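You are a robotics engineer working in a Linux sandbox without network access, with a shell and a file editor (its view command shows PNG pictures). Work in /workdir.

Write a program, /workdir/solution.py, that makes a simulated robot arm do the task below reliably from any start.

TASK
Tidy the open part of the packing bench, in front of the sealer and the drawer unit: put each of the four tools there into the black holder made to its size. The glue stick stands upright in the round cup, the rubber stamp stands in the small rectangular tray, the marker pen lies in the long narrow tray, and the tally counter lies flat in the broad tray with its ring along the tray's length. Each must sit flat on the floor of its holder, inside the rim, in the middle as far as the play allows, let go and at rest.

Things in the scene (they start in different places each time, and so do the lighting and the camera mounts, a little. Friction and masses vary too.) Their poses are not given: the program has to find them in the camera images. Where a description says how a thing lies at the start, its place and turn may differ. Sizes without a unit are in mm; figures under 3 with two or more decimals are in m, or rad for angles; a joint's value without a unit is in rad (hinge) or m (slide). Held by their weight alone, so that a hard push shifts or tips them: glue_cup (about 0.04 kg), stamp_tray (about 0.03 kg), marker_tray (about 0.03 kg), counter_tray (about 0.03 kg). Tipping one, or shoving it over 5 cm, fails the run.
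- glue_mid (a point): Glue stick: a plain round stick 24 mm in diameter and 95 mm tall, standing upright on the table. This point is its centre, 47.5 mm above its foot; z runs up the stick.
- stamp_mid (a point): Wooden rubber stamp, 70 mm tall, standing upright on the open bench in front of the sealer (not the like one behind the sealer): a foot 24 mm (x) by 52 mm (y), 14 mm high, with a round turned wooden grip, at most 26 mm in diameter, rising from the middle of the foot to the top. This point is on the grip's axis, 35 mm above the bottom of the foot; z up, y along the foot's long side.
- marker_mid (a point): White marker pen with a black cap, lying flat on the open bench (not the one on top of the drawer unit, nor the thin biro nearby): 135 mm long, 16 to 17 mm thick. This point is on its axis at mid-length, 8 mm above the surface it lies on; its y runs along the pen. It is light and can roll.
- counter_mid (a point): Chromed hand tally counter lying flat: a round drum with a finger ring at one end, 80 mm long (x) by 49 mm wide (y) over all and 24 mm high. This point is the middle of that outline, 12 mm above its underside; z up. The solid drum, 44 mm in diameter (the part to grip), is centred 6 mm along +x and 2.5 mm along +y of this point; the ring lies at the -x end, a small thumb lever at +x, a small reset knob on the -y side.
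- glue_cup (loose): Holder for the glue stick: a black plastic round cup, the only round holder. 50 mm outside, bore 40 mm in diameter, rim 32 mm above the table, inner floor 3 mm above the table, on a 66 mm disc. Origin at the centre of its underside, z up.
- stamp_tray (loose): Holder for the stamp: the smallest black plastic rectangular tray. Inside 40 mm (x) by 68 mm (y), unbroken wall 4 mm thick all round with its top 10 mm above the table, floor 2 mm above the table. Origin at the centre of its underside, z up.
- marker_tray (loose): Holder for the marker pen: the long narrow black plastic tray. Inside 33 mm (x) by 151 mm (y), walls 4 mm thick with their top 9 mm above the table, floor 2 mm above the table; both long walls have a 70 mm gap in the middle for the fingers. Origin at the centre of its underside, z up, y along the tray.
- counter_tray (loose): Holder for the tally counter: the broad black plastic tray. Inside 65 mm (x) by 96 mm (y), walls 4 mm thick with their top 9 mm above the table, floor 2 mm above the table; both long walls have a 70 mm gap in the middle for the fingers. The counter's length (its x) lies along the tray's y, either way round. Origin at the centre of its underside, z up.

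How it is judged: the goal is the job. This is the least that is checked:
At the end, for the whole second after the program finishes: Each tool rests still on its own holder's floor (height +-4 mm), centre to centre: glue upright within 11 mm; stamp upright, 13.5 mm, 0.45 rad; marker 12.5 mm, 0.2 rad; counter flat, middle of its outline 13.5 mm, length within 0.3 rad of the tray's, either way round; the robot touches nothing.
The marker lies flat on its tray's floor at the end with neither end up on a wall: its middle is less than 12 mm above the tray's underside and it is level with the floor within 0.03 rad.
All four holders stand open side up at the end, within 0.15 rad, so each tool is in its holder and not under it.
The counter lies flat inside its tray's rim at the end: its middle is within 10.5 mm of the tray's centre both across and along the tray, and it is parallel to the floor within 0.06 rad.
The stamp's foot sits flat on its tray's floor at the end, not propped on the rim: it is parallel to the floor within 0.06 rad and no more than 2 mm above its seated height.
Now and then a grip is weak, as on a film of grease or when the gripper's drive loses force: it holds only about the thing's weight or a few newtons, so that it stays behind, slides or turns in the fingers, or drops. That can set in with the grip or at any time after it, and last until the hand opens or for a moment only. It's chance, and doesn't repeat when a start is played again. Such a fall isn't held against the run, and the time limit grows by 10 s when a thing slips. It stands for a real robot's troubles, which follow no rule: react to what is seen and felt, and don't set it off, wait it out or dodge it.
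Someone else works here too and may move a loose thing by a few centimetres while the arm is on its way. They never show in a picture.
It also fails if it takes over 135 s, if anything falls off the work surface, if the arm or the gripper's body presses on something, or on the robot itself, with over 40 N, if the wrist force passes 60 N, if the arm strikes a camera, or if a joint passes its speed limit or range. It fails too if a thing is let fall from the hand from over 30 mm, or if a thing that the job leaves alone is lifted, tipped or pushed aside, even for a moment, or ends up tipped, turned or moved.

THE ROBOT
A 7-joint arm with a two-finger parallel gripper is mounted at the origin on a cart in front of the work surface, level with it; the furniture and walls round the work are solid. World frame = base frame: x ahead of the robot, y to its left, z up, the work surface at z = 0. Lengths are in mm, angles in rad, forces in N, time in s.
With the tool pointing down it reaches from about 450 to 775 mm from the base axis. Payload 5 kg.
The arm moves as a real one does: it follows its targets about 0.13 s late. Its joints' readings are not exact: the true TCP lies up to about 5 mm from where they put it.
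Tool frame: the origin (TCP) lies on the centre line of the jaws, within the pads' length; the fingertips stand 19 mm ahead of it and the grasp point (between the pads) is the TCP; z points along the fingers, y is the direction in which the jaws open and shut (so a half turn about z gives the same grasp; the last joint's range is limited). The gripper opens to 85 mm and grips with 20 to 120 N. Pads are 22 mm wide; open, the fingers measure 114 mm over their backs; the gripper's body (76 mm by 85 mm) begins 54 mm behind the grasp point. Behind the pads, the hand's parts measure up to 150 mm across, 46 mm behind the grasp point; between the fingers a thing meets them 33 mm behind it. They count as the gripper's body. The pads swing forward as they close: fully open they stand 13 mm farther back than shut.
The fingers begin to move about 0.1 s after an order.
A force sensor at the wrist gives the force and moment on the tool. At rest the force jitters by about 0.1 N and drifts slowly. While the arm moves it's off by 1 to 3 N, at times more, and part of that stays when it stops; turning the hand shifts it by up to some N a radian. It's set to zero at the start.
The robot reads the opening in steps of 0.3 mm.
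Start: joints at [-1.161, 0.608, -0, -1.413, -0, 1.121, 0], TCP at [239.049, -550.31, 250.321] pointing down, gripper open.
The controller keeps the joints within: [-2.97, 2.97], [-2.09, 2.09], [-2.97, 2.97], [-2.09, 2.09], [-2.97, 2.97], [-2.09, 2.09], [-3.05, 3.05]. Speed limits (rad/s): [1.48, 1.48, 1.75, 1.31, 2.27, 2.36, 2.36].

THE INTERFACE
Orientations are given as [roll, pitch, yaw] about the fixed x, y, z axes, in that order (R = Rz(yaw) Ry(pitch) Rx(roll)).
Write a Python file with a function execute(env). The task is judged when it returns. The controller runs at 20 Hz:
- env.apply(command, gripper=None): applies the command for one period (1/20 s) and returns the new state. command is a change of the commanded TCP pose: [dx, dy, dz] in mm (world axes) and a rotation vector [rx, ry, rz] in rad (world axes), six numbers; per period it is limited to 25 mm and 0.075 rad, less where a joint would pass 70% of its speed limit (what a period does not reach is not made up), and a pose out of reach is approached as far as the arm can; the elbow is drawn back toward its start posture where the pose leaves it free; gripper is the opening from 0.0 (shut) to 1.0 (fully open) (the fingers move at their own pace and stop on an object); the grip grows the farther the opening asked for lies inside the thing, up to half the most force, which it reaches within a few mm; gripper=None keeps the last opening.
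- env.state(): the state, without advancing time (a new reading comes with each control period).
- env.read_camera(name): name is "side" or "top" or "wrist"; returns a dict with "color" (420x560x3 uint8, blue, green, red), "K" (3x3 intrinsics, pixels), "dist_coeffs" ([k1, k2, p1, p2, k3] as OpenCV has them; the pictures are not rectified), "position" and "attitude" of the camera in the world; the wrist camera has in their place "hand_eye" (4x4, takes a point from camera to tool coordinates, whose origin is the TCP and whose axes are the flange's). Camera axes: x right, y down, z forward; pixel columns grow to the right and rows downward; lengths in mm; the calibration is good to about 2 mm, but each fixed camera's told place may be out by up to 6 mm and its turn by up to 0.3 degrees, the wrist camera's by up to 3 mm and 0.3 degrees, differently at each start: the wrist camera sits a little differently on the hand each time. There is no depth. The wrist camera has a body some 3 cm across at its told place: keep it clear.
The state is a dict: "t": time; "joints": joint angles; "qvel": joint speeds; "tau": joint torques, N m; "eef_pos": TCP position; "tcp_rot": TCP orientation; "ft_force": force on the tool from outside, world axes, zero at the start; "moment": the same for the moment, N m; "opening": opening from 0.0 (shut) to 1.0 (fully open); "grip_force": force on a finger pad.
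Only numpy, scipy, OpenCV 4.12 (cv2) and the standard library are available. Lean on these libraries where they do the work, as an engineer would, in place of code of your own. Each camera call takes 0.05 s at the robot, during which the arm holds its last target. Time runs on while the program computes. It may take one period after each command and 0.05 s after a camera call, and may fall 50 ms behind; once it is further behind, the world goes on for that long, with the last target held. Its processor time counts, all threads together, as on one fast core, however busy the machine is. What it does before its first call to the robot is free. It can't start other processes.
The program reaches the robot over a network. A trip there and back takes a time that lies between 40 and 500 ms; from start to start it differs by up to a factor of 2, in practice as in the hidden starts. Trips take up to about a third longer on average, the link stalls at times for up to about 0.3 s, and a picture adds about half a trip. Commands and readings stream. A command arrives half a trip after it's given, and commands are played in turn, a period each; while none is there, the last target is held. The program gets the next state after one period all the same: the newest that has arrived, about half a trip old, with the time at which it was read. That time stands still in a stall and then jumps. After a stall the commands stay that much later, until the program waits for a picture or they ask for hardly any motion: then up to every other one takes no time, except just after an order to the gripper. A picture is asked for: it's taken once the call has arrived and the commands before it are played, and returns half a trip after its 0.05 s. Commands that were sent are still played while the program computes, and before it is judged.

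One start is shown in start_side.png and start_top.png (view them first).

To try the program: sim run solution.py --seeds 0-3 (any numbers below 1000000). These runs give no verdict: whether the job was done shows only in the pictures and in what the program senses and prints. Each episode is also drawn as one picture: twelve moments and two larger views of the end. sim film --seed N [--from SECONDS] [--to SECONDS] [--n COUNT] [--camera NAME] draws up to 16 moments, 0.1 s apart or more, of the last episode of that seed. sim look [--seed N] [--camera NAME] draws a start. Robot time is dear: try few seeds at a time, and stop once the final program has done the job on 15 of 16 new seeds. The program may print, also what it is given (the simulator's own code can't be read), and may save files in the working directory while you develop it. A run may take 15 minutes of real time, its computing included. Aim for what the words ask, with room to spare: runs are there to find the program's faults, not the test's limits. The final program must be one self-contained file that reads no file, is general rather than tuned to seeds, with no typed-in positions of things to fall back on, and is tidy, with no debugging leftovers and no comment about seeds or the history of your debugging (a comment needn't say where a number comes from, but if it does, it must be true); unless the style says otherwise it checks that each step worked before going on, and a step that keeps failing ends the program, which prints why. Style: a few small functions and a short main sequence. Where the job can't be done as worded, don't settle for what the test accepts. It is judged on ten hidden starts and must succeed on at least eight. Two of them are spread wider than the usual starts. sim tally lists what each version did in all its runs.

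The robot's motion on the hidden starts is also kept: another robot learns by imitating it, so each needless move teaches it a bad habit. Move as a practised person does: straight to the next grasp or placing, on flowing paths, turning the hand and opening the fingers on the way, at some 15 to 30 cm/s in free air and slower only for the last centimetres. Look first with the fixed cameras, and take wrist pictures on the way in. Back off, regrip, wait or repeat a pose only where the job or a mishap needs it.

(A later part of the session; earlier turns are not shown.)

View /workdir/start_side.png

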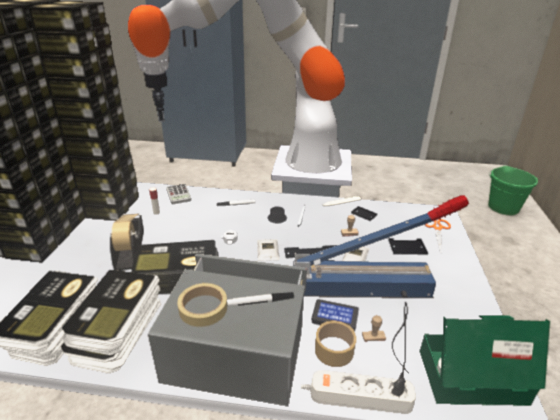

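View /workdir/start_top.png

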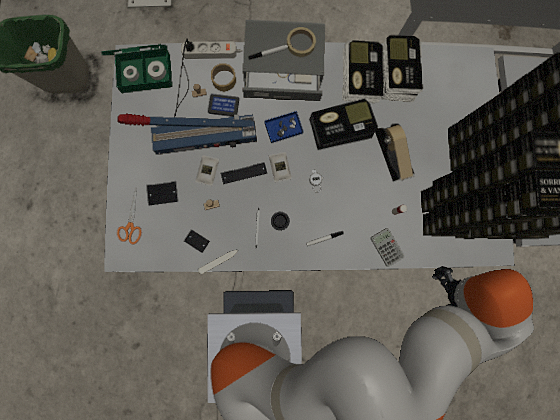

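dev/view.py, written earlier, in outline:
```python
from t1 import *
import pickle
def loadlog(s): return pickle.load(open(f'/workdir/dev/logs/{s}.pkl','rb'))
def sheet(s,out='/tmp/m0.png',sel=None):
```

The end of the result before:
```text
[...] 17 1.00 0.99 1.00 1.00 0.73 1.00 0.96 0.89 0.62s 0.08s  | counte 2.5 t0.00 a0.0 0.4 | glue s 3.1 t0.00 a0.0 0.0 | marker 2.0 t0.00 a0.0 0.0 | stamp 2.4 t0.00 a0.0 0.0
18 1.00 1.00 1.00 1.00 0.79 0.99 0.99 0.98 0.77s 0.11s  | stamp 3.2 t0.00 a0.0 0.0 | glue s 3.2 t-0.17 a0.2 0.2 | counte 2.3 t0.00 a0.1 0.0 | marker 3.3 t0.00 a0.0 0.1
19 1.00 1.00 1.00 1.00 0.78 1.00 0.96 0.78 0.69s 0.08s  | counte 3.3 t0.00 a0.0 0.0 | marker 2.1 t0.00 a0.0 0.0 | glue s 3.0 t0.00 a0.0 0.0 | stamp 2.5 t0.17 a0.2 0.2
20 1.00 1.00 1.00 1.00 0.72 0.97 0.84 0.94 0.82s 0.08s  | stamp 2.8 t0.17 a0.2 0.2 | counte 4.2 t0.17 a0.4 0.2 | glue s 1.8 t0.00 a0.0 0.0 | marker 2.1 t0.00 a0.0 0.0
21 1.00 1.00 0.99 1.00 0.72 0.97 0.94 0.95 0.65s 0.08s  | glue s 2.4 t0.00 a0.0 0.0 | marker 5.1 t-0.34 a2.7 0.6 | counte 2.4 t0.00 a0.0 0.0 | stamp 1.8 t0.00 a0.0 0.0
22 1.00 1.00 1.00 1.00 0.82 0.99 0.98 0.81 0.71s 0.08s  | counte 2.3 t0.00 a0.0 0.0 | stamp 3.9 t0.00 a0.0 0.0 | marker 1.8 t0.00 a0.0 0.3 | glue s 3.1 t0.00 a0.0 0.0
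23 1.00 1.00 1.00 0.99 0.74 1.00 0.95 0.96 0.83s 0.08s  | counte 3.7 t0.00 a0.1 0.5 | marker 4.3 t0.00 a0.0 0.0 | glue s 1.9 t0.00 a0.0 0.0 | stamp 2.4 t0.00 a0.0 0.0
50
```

```bash
cd /workdir/dev; cat > t10.py <<'P'
from view import *
import v10, solution as S
np.set_printoptions(suppress=True,precision=0)
P={t.name:[] for t in ALL}; im=load(0)['top']; v0=fixed(im); out=cv2.resize(cv2.undistort(im['color'],np.array(im['K']),np.array(im['dist_coeffs'])),None,fx=2.5,fy=2.5)
for s in range(24):
    c=load(s)['top']; v=fixed(c); b=Bench(v); b0=v10.Bench(v10.View(c,from_angles(c['position'],c['attitude'])))
    d=max(abs(p-q).max() for p,q in zip(b.poses.values(),b0.poses.values()))
    ru=[]; vv=v
    for th,p in b.poses.items():
        P[th.name].append(p[:2,3]); vv=vv.without(th.parts,p,2)
        ru.append(find(vv,th,th.rests[0],in_zone)[0])
        cv2.circle(out,tuple((v0.project(p[:3,3])*2.5).astype(int).tolist()),4,(0,0,255) if th in TOOLS else (255,0,0),-1)
    print(s,'%.2f'%d,' '.join('%.2f'%r for r in ru))
for k,p in P.items(): print(k,np.min(p,0),np.max(p,0),np.hypot(*np.array(p).T).min().round(),np.hypot(*np.array(p).T).max().round())
g=grid((200,900),(-800,600),(0,0),5); m=in_zone(g)^(in_zone(g+(5,0,0))&in_zone(g-(5,0,0))&in_zone(g+(0,5,0))&in_zone(g-(0,5,0))&in_zone(g))
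for p in v0.project(g[m]): cv2.circle(out,tuple((p*2.5).astype(int).tolist()),1,(0,255,0),-1)
cv2.imwrite('/tmp/m1.png',out)
log,pics,fits=loadlog(7)
for j,name,sc,T,Pp,clear in fits:
    if j in(11,12,13,14) and name in('marker','barrel'):
        v=View(pics[j][1],Pp if name=='marker' or j==14 else np.eye(4)); v.pose=Pp; v.clear=np.unpackbits(clear).reshape(420,560).astype(np.float32)
        print(j,name,round(sc,2),match(v,TH[name],T,np.zeros((1,3)))[0].round(2))
P
python3 t10.py
```

View /tmp/m1.png

```text
0 0.00 0.62 0.51 0.35 0.59 0.50 0.71 0.44 0.55
1 0.00 0.63 0.37 0.32 0.60 0.49 0.65 0.57 0.48
2 0.00 0.62 0.42 0.34 0.56 0.56 0.66 0.49 0.45
3 0.00 0.59 0.42 0.35 0.57 0.51 0.66 0.58 0.51
4 0.00 0.55 0.47 0.31 0.63 0.57 0.68 0.61 0.49
5 0.00 0.65 0.33 0.34 0.61 0.46 0.68 0.61 0.46
6 0.00 0.62 0.54 0.32 0.57 0.45 0.69 0.55 0.41
7 0.00 0.56 0.37 0.33 0.62 0.46 0.63 0.61 0.48
8 0.00 0.62 0.47 0.33 0.59 0.46 0.71 0.47 0.53
9 0.00 0.51 0.53 0.33 0.62 0.59 0.69 0.55 0.69
10 0.19 0.61 0.55 0.32 0.58 0.44 0.59 0.53 0.49
11 0.00 0.57 0.53 0.31 0.55 0.50 0.65 0.38 0.48
12 0.00 0.65 0.37 0.32 0.63 0.49 0.70 0.57 0.49
13 0.00 0.47 0.54 0.42 0.58 0.47 0.68 0.58 0.42
14 0.05 0.60 0.39 0.34 0.58 0.47 0.68 0.56 0.51
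15 0.00 0.58 0.52 0.34 0.58 0.39 0.69 0.61 0.43
16 0.14 0.60 0.51 0.33 0.62 0.46 0.68 0.63 0.43
17 0.00 0.60 0.52 0.31 0.56 0.45 0.66 0.58 0.42
18 0.00 0.61 0.55 0.35 0.60 0.55 0.68 0.56 0.52
19 0.00 0.61 0.63 0.33 0.62 0.47 0.68 0.61 0.44
20 0.00 0.59 0.59 0.34 0.65 0.53 0.73 0.55 0.58
21 0.00 0.65 0.51 0.34 0.64 0.44 0.67 0.63 0.37
22 0.00 0.65 0.52 0.33 0.64 0.50 0.68 0.63 0.47
23 0.04 0.64 0.58 0.34 0.46 0.56 0.68 0.32 0.48
glue cup [ 348. -530.] [664. 318.] 424.0 705.0
stamp tray [ 353. -487.] [693. 349.] 460.0 713.0
marker tray [ 347. -414.] [656. 394.] 433.0 670.0
counter tray [ 367. -503.] [637. 317.] 468.0 706.0
glue stick [ 385. -412.] [656. 318.] 437.0 710.0
stamp [ 334. -527.] [683. 286.] 428.0 700.0
marker [ 331. -488.] [653. 329.] 439.0 710.0
counter [ 324. -498.] [682. 316.] 454.0 706.0
11 marker 0.0 0.0
11 marker 0.63 0.78
11 marker 0.64 0.78
12 marker 0.58 0.74
12 marker 0.58 0.74
13 barrel 0.46 0.5
14 barrel 0.46 0.46
```

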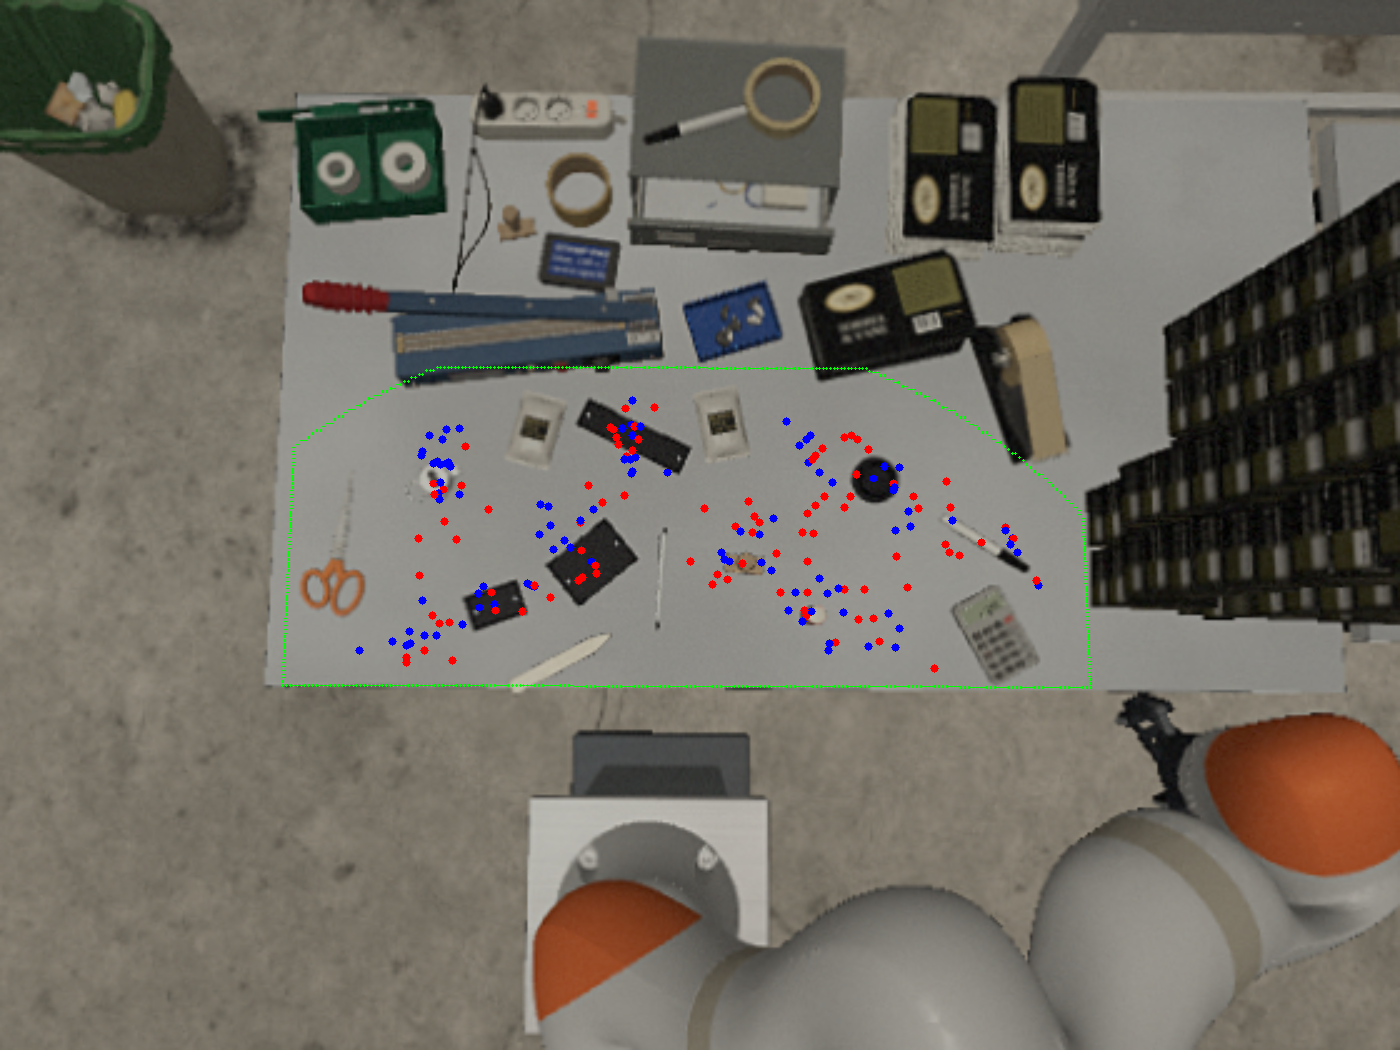

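```bash
cd /workdir/dev; cat > t11.py <<'P'
from view import *
im=np.full((1000,1600,3),255,np.uint8)
for r,s in enumerate((10,12)):
    log,pics,fits=loadlog(s); t=np.array([l[2]['t'] for l in log]); p=np.array([l[2]['eef_pos'] for l in log]); o=np.array([l[2]['opening'] for l in log])
    k=np.r_[True,np.diff(t)>1e-3]; t,p,o=t[k],p[k],o[k]; v=np.linalg.norm(np.gradient(p,t,axis=0),axis=1); y0=480+500*r
    for val,col in((v,(0,0,255)),(p[:,2],(255,0,0)),(o*85,(0,150,0))): cv2.polylines(im,[np.c_[t*43,y0-val*1.4].astype(np.int32)],False,col,1)
    for h in(0,100,200,300): cv2.line(im,(0,int(y0-h*1.4)),(1600,int(y0-h*1.4)),(200,200,200))
    print(s,t[-1],'still',(np.diff(t)*(v[1:]<10)).sum())
cv2.imwrite('/tmp/m1.png',im)
P
python3 t11.py
```

View /tmp/m1.png

```text
10 35.1083 still 10.166900000000005
12 32.3917 still 8.241699999999998
```

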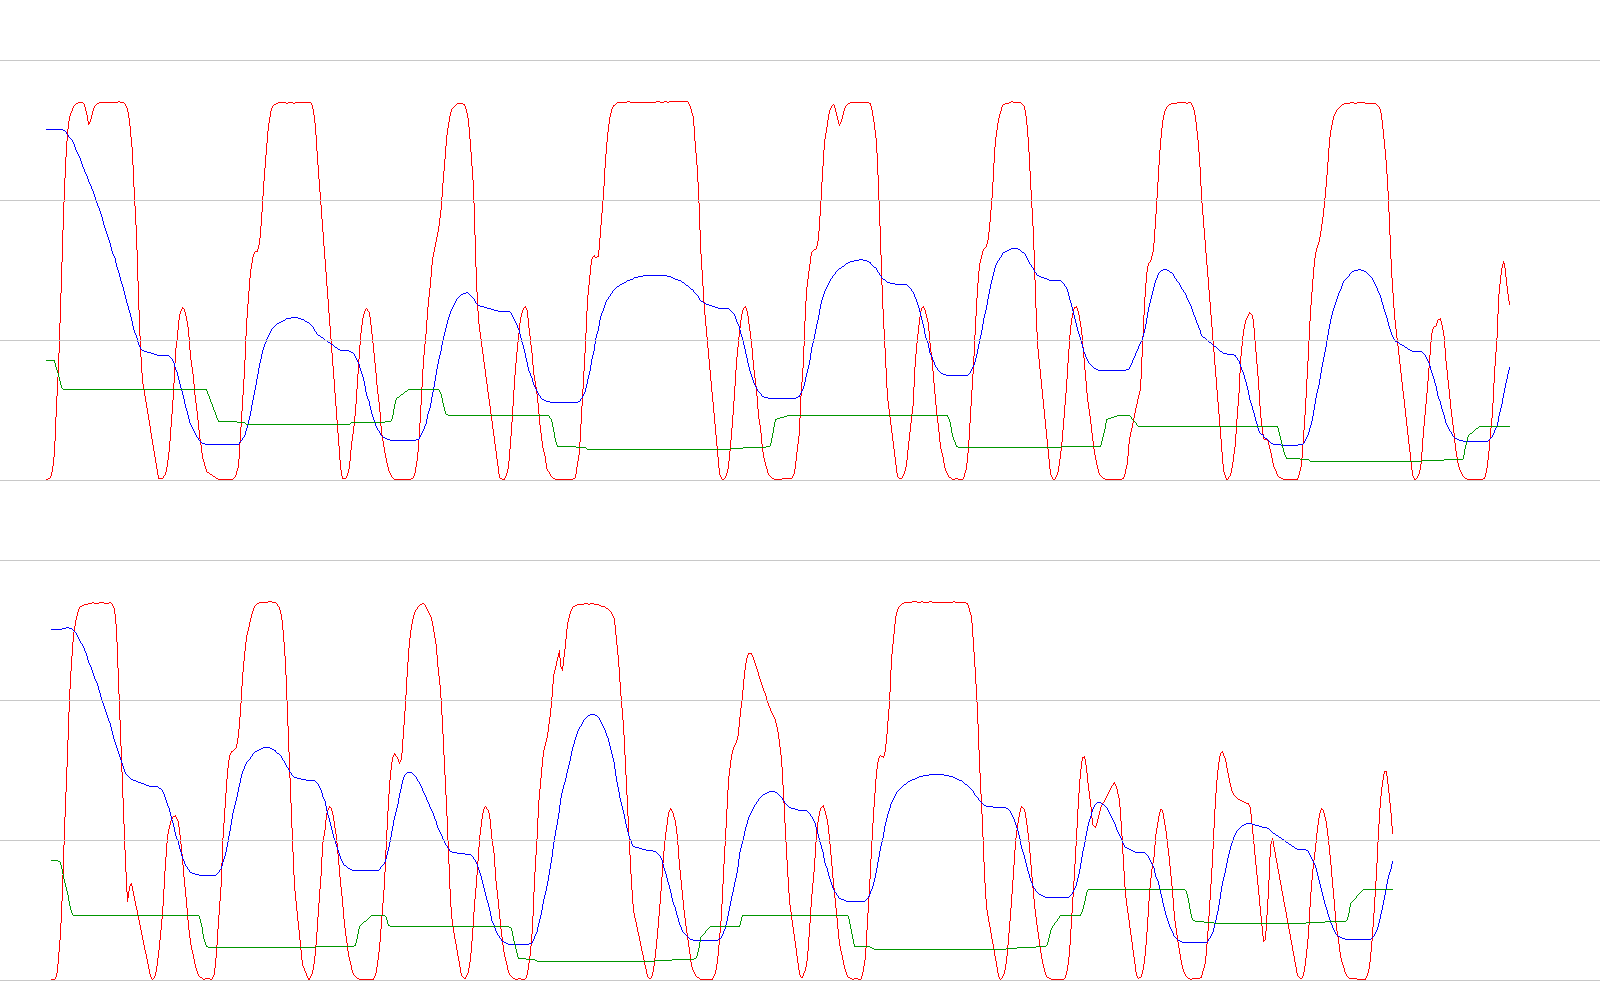

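```bash
cd /workdir && sim run solution.py --seeds 100-103
```

```text
seed 100: ran (41.37 s, 1.13 s of it while the program computed)
  peaks (forces smoothed over 0.04 s; joint_speed as a share of its limit): {'wrist_N': 38.14, 'joint_speed': 0.59}
seed 101: ran (34.02 s, 0.58 s of it while the program computed)
  peaks (forces smoothed over 0.04 s; joint_speed as a share of its limit): {'wrist_N': 9.21, 'joint_speed': 0.55}
seed 102: ran (36.78 s, 0.99 s of it while the program computed)
  peaks (forces smoothed over 0.04 s; joint_speed as a share of its limit): {'wrist_N': 5.69, 'joint_speed': 0.55}; upsets: ['glue was moved 26 mm at 2.7 s']
seed 103: ran (35.99 s, 0.68 s of it while the program computed)
  peaks (forces smoothed over 0.04 s; joint_speed as a share of its limit): {'wrist_N': 4.75, 'joint_speed': 0.56}; upsets: ['glue was moved 18 mm at 2.3 s']
seed 100 drawn, picture: /workdir/pics/film_56_100.png
seed 101 drawn, picture: /workdir/pics/film_56_101.png
seed 102 drawn, picture: /workdir/pics/film_56_102.png
seed 103 drawn, picture: /workdir/pics/film_56_103.png
4 run
```

```bash
cd /workdir && cat > dev/ends.py <<'P'
import sys,glob,cv2,numpy as np
ims=[]
for s in sys.argv[1:]:
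    f=max(glob.glob(f'/workdir/pics/film_*_{s}.png'),key=lambda f:int(f.split('_')[-2])); im=cv2.imread(f)
    a=cv2.resize(im[815:985,725:1085],None,fx=2.65,fy=2.65,interpolation=cv2.INTER_CUBIC); a=(255*(a/255.)**.7).astype(np.uint8)
    b=im[675:1125,:600]; cv2.putText(a,s,(5,25),0,.9,(0,0,255),2); ims.append(np.hstack([a[:450],b]))
cv2.imwrite('/tmp/e.png',np.vstack(ims))
P
python3 dev/ends.py 100 101 102 103
```

View /tmp/e.png

View /workdir/pics/film_56_100.png

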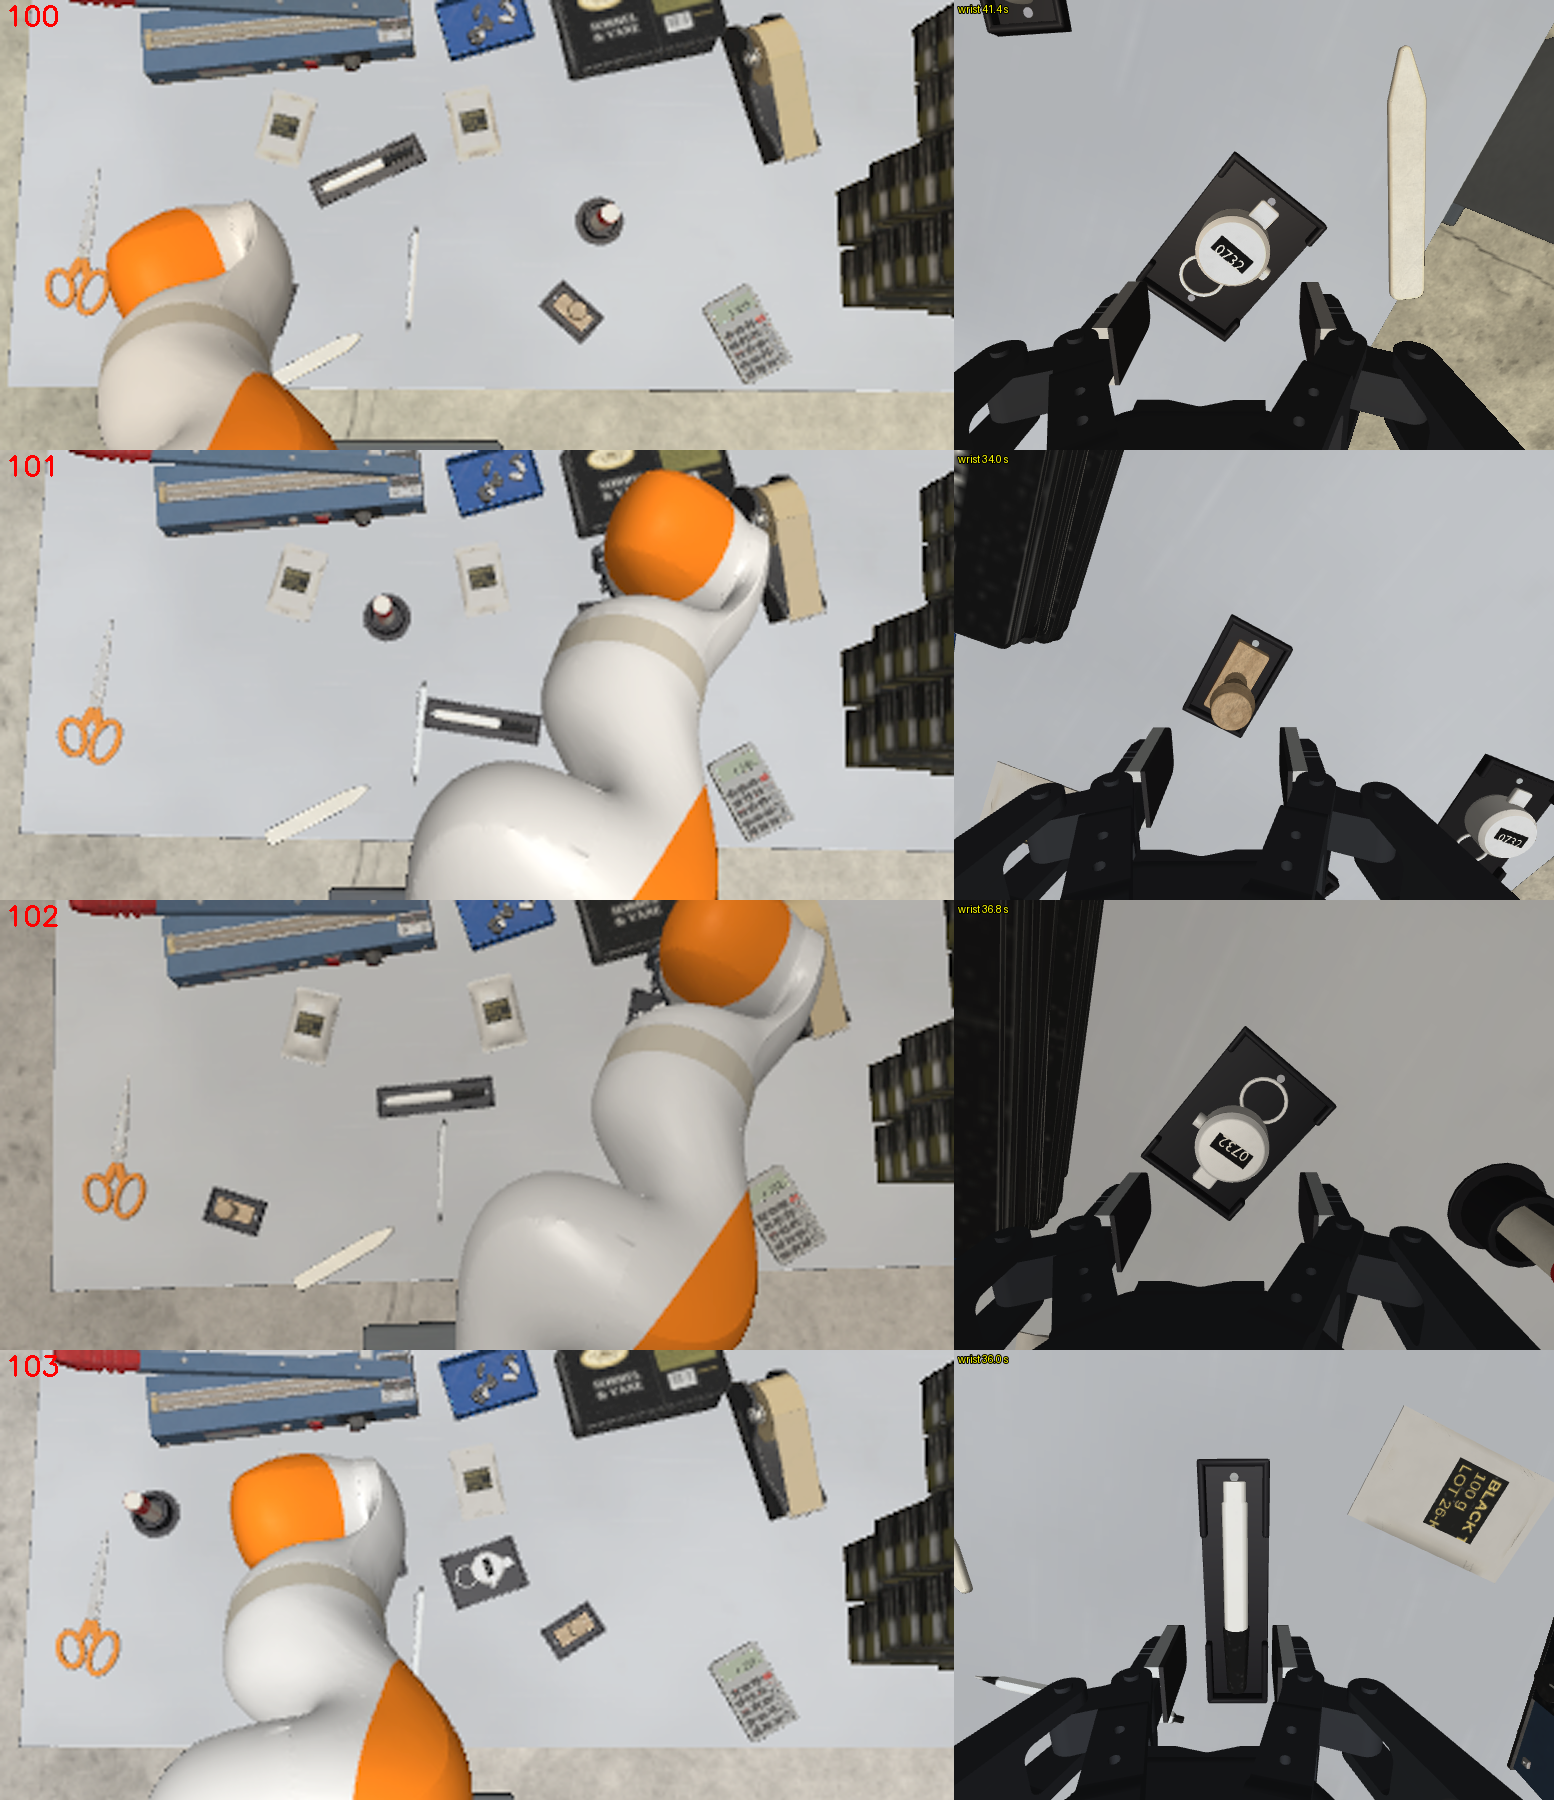

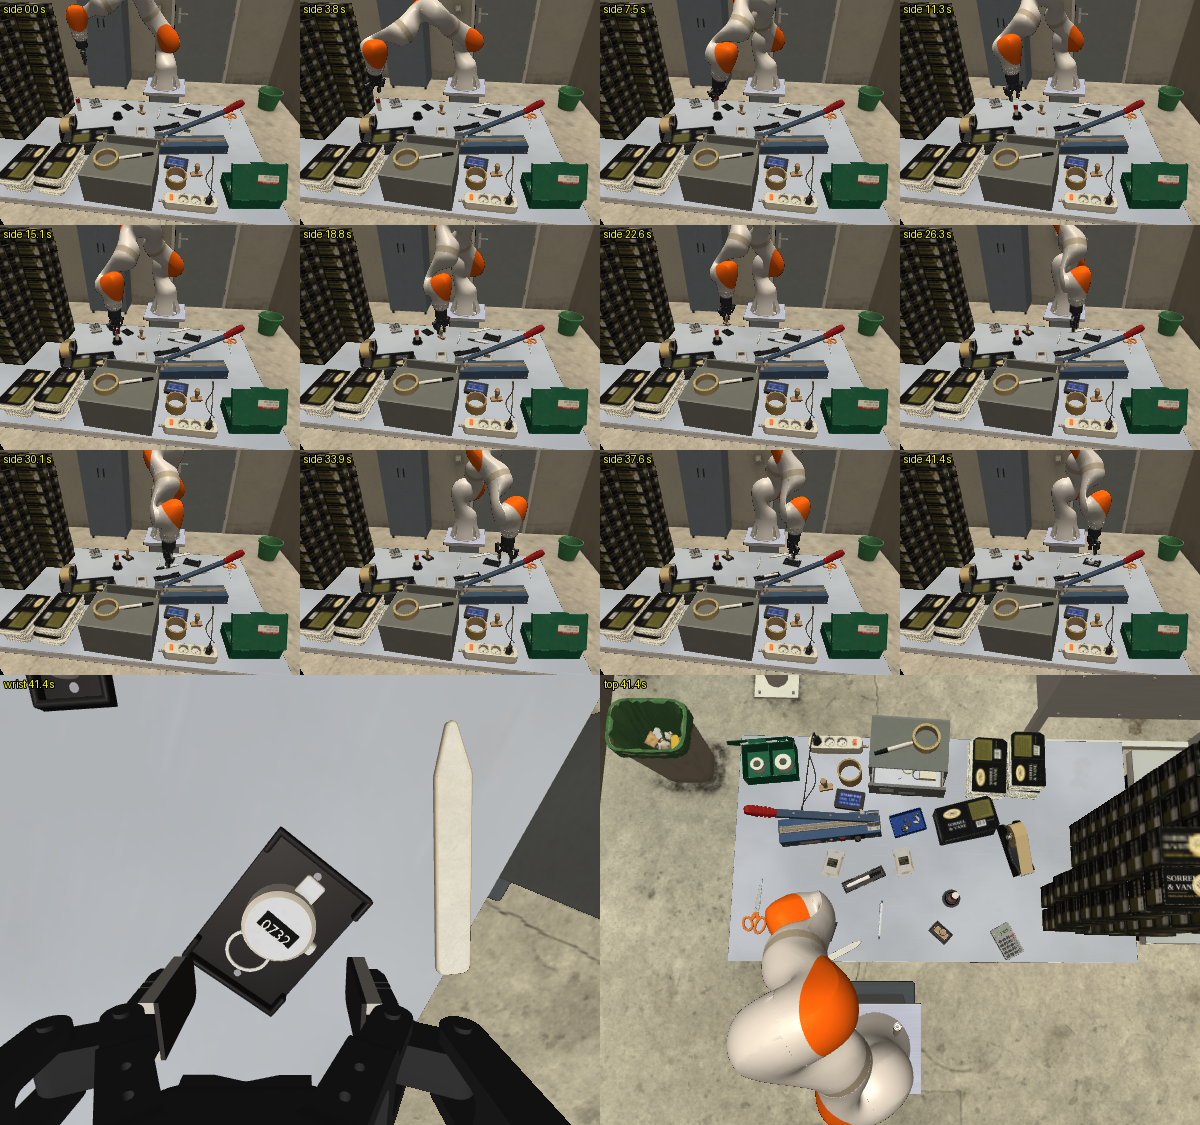

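```bash
cd /workdir && sim film --seed 100 --from 4 --to 16 --n 16 --camera wrist
```

```text
picture: /workdir/pics/part_0_100.png
```

View /workdir/pics/part_0_100.png

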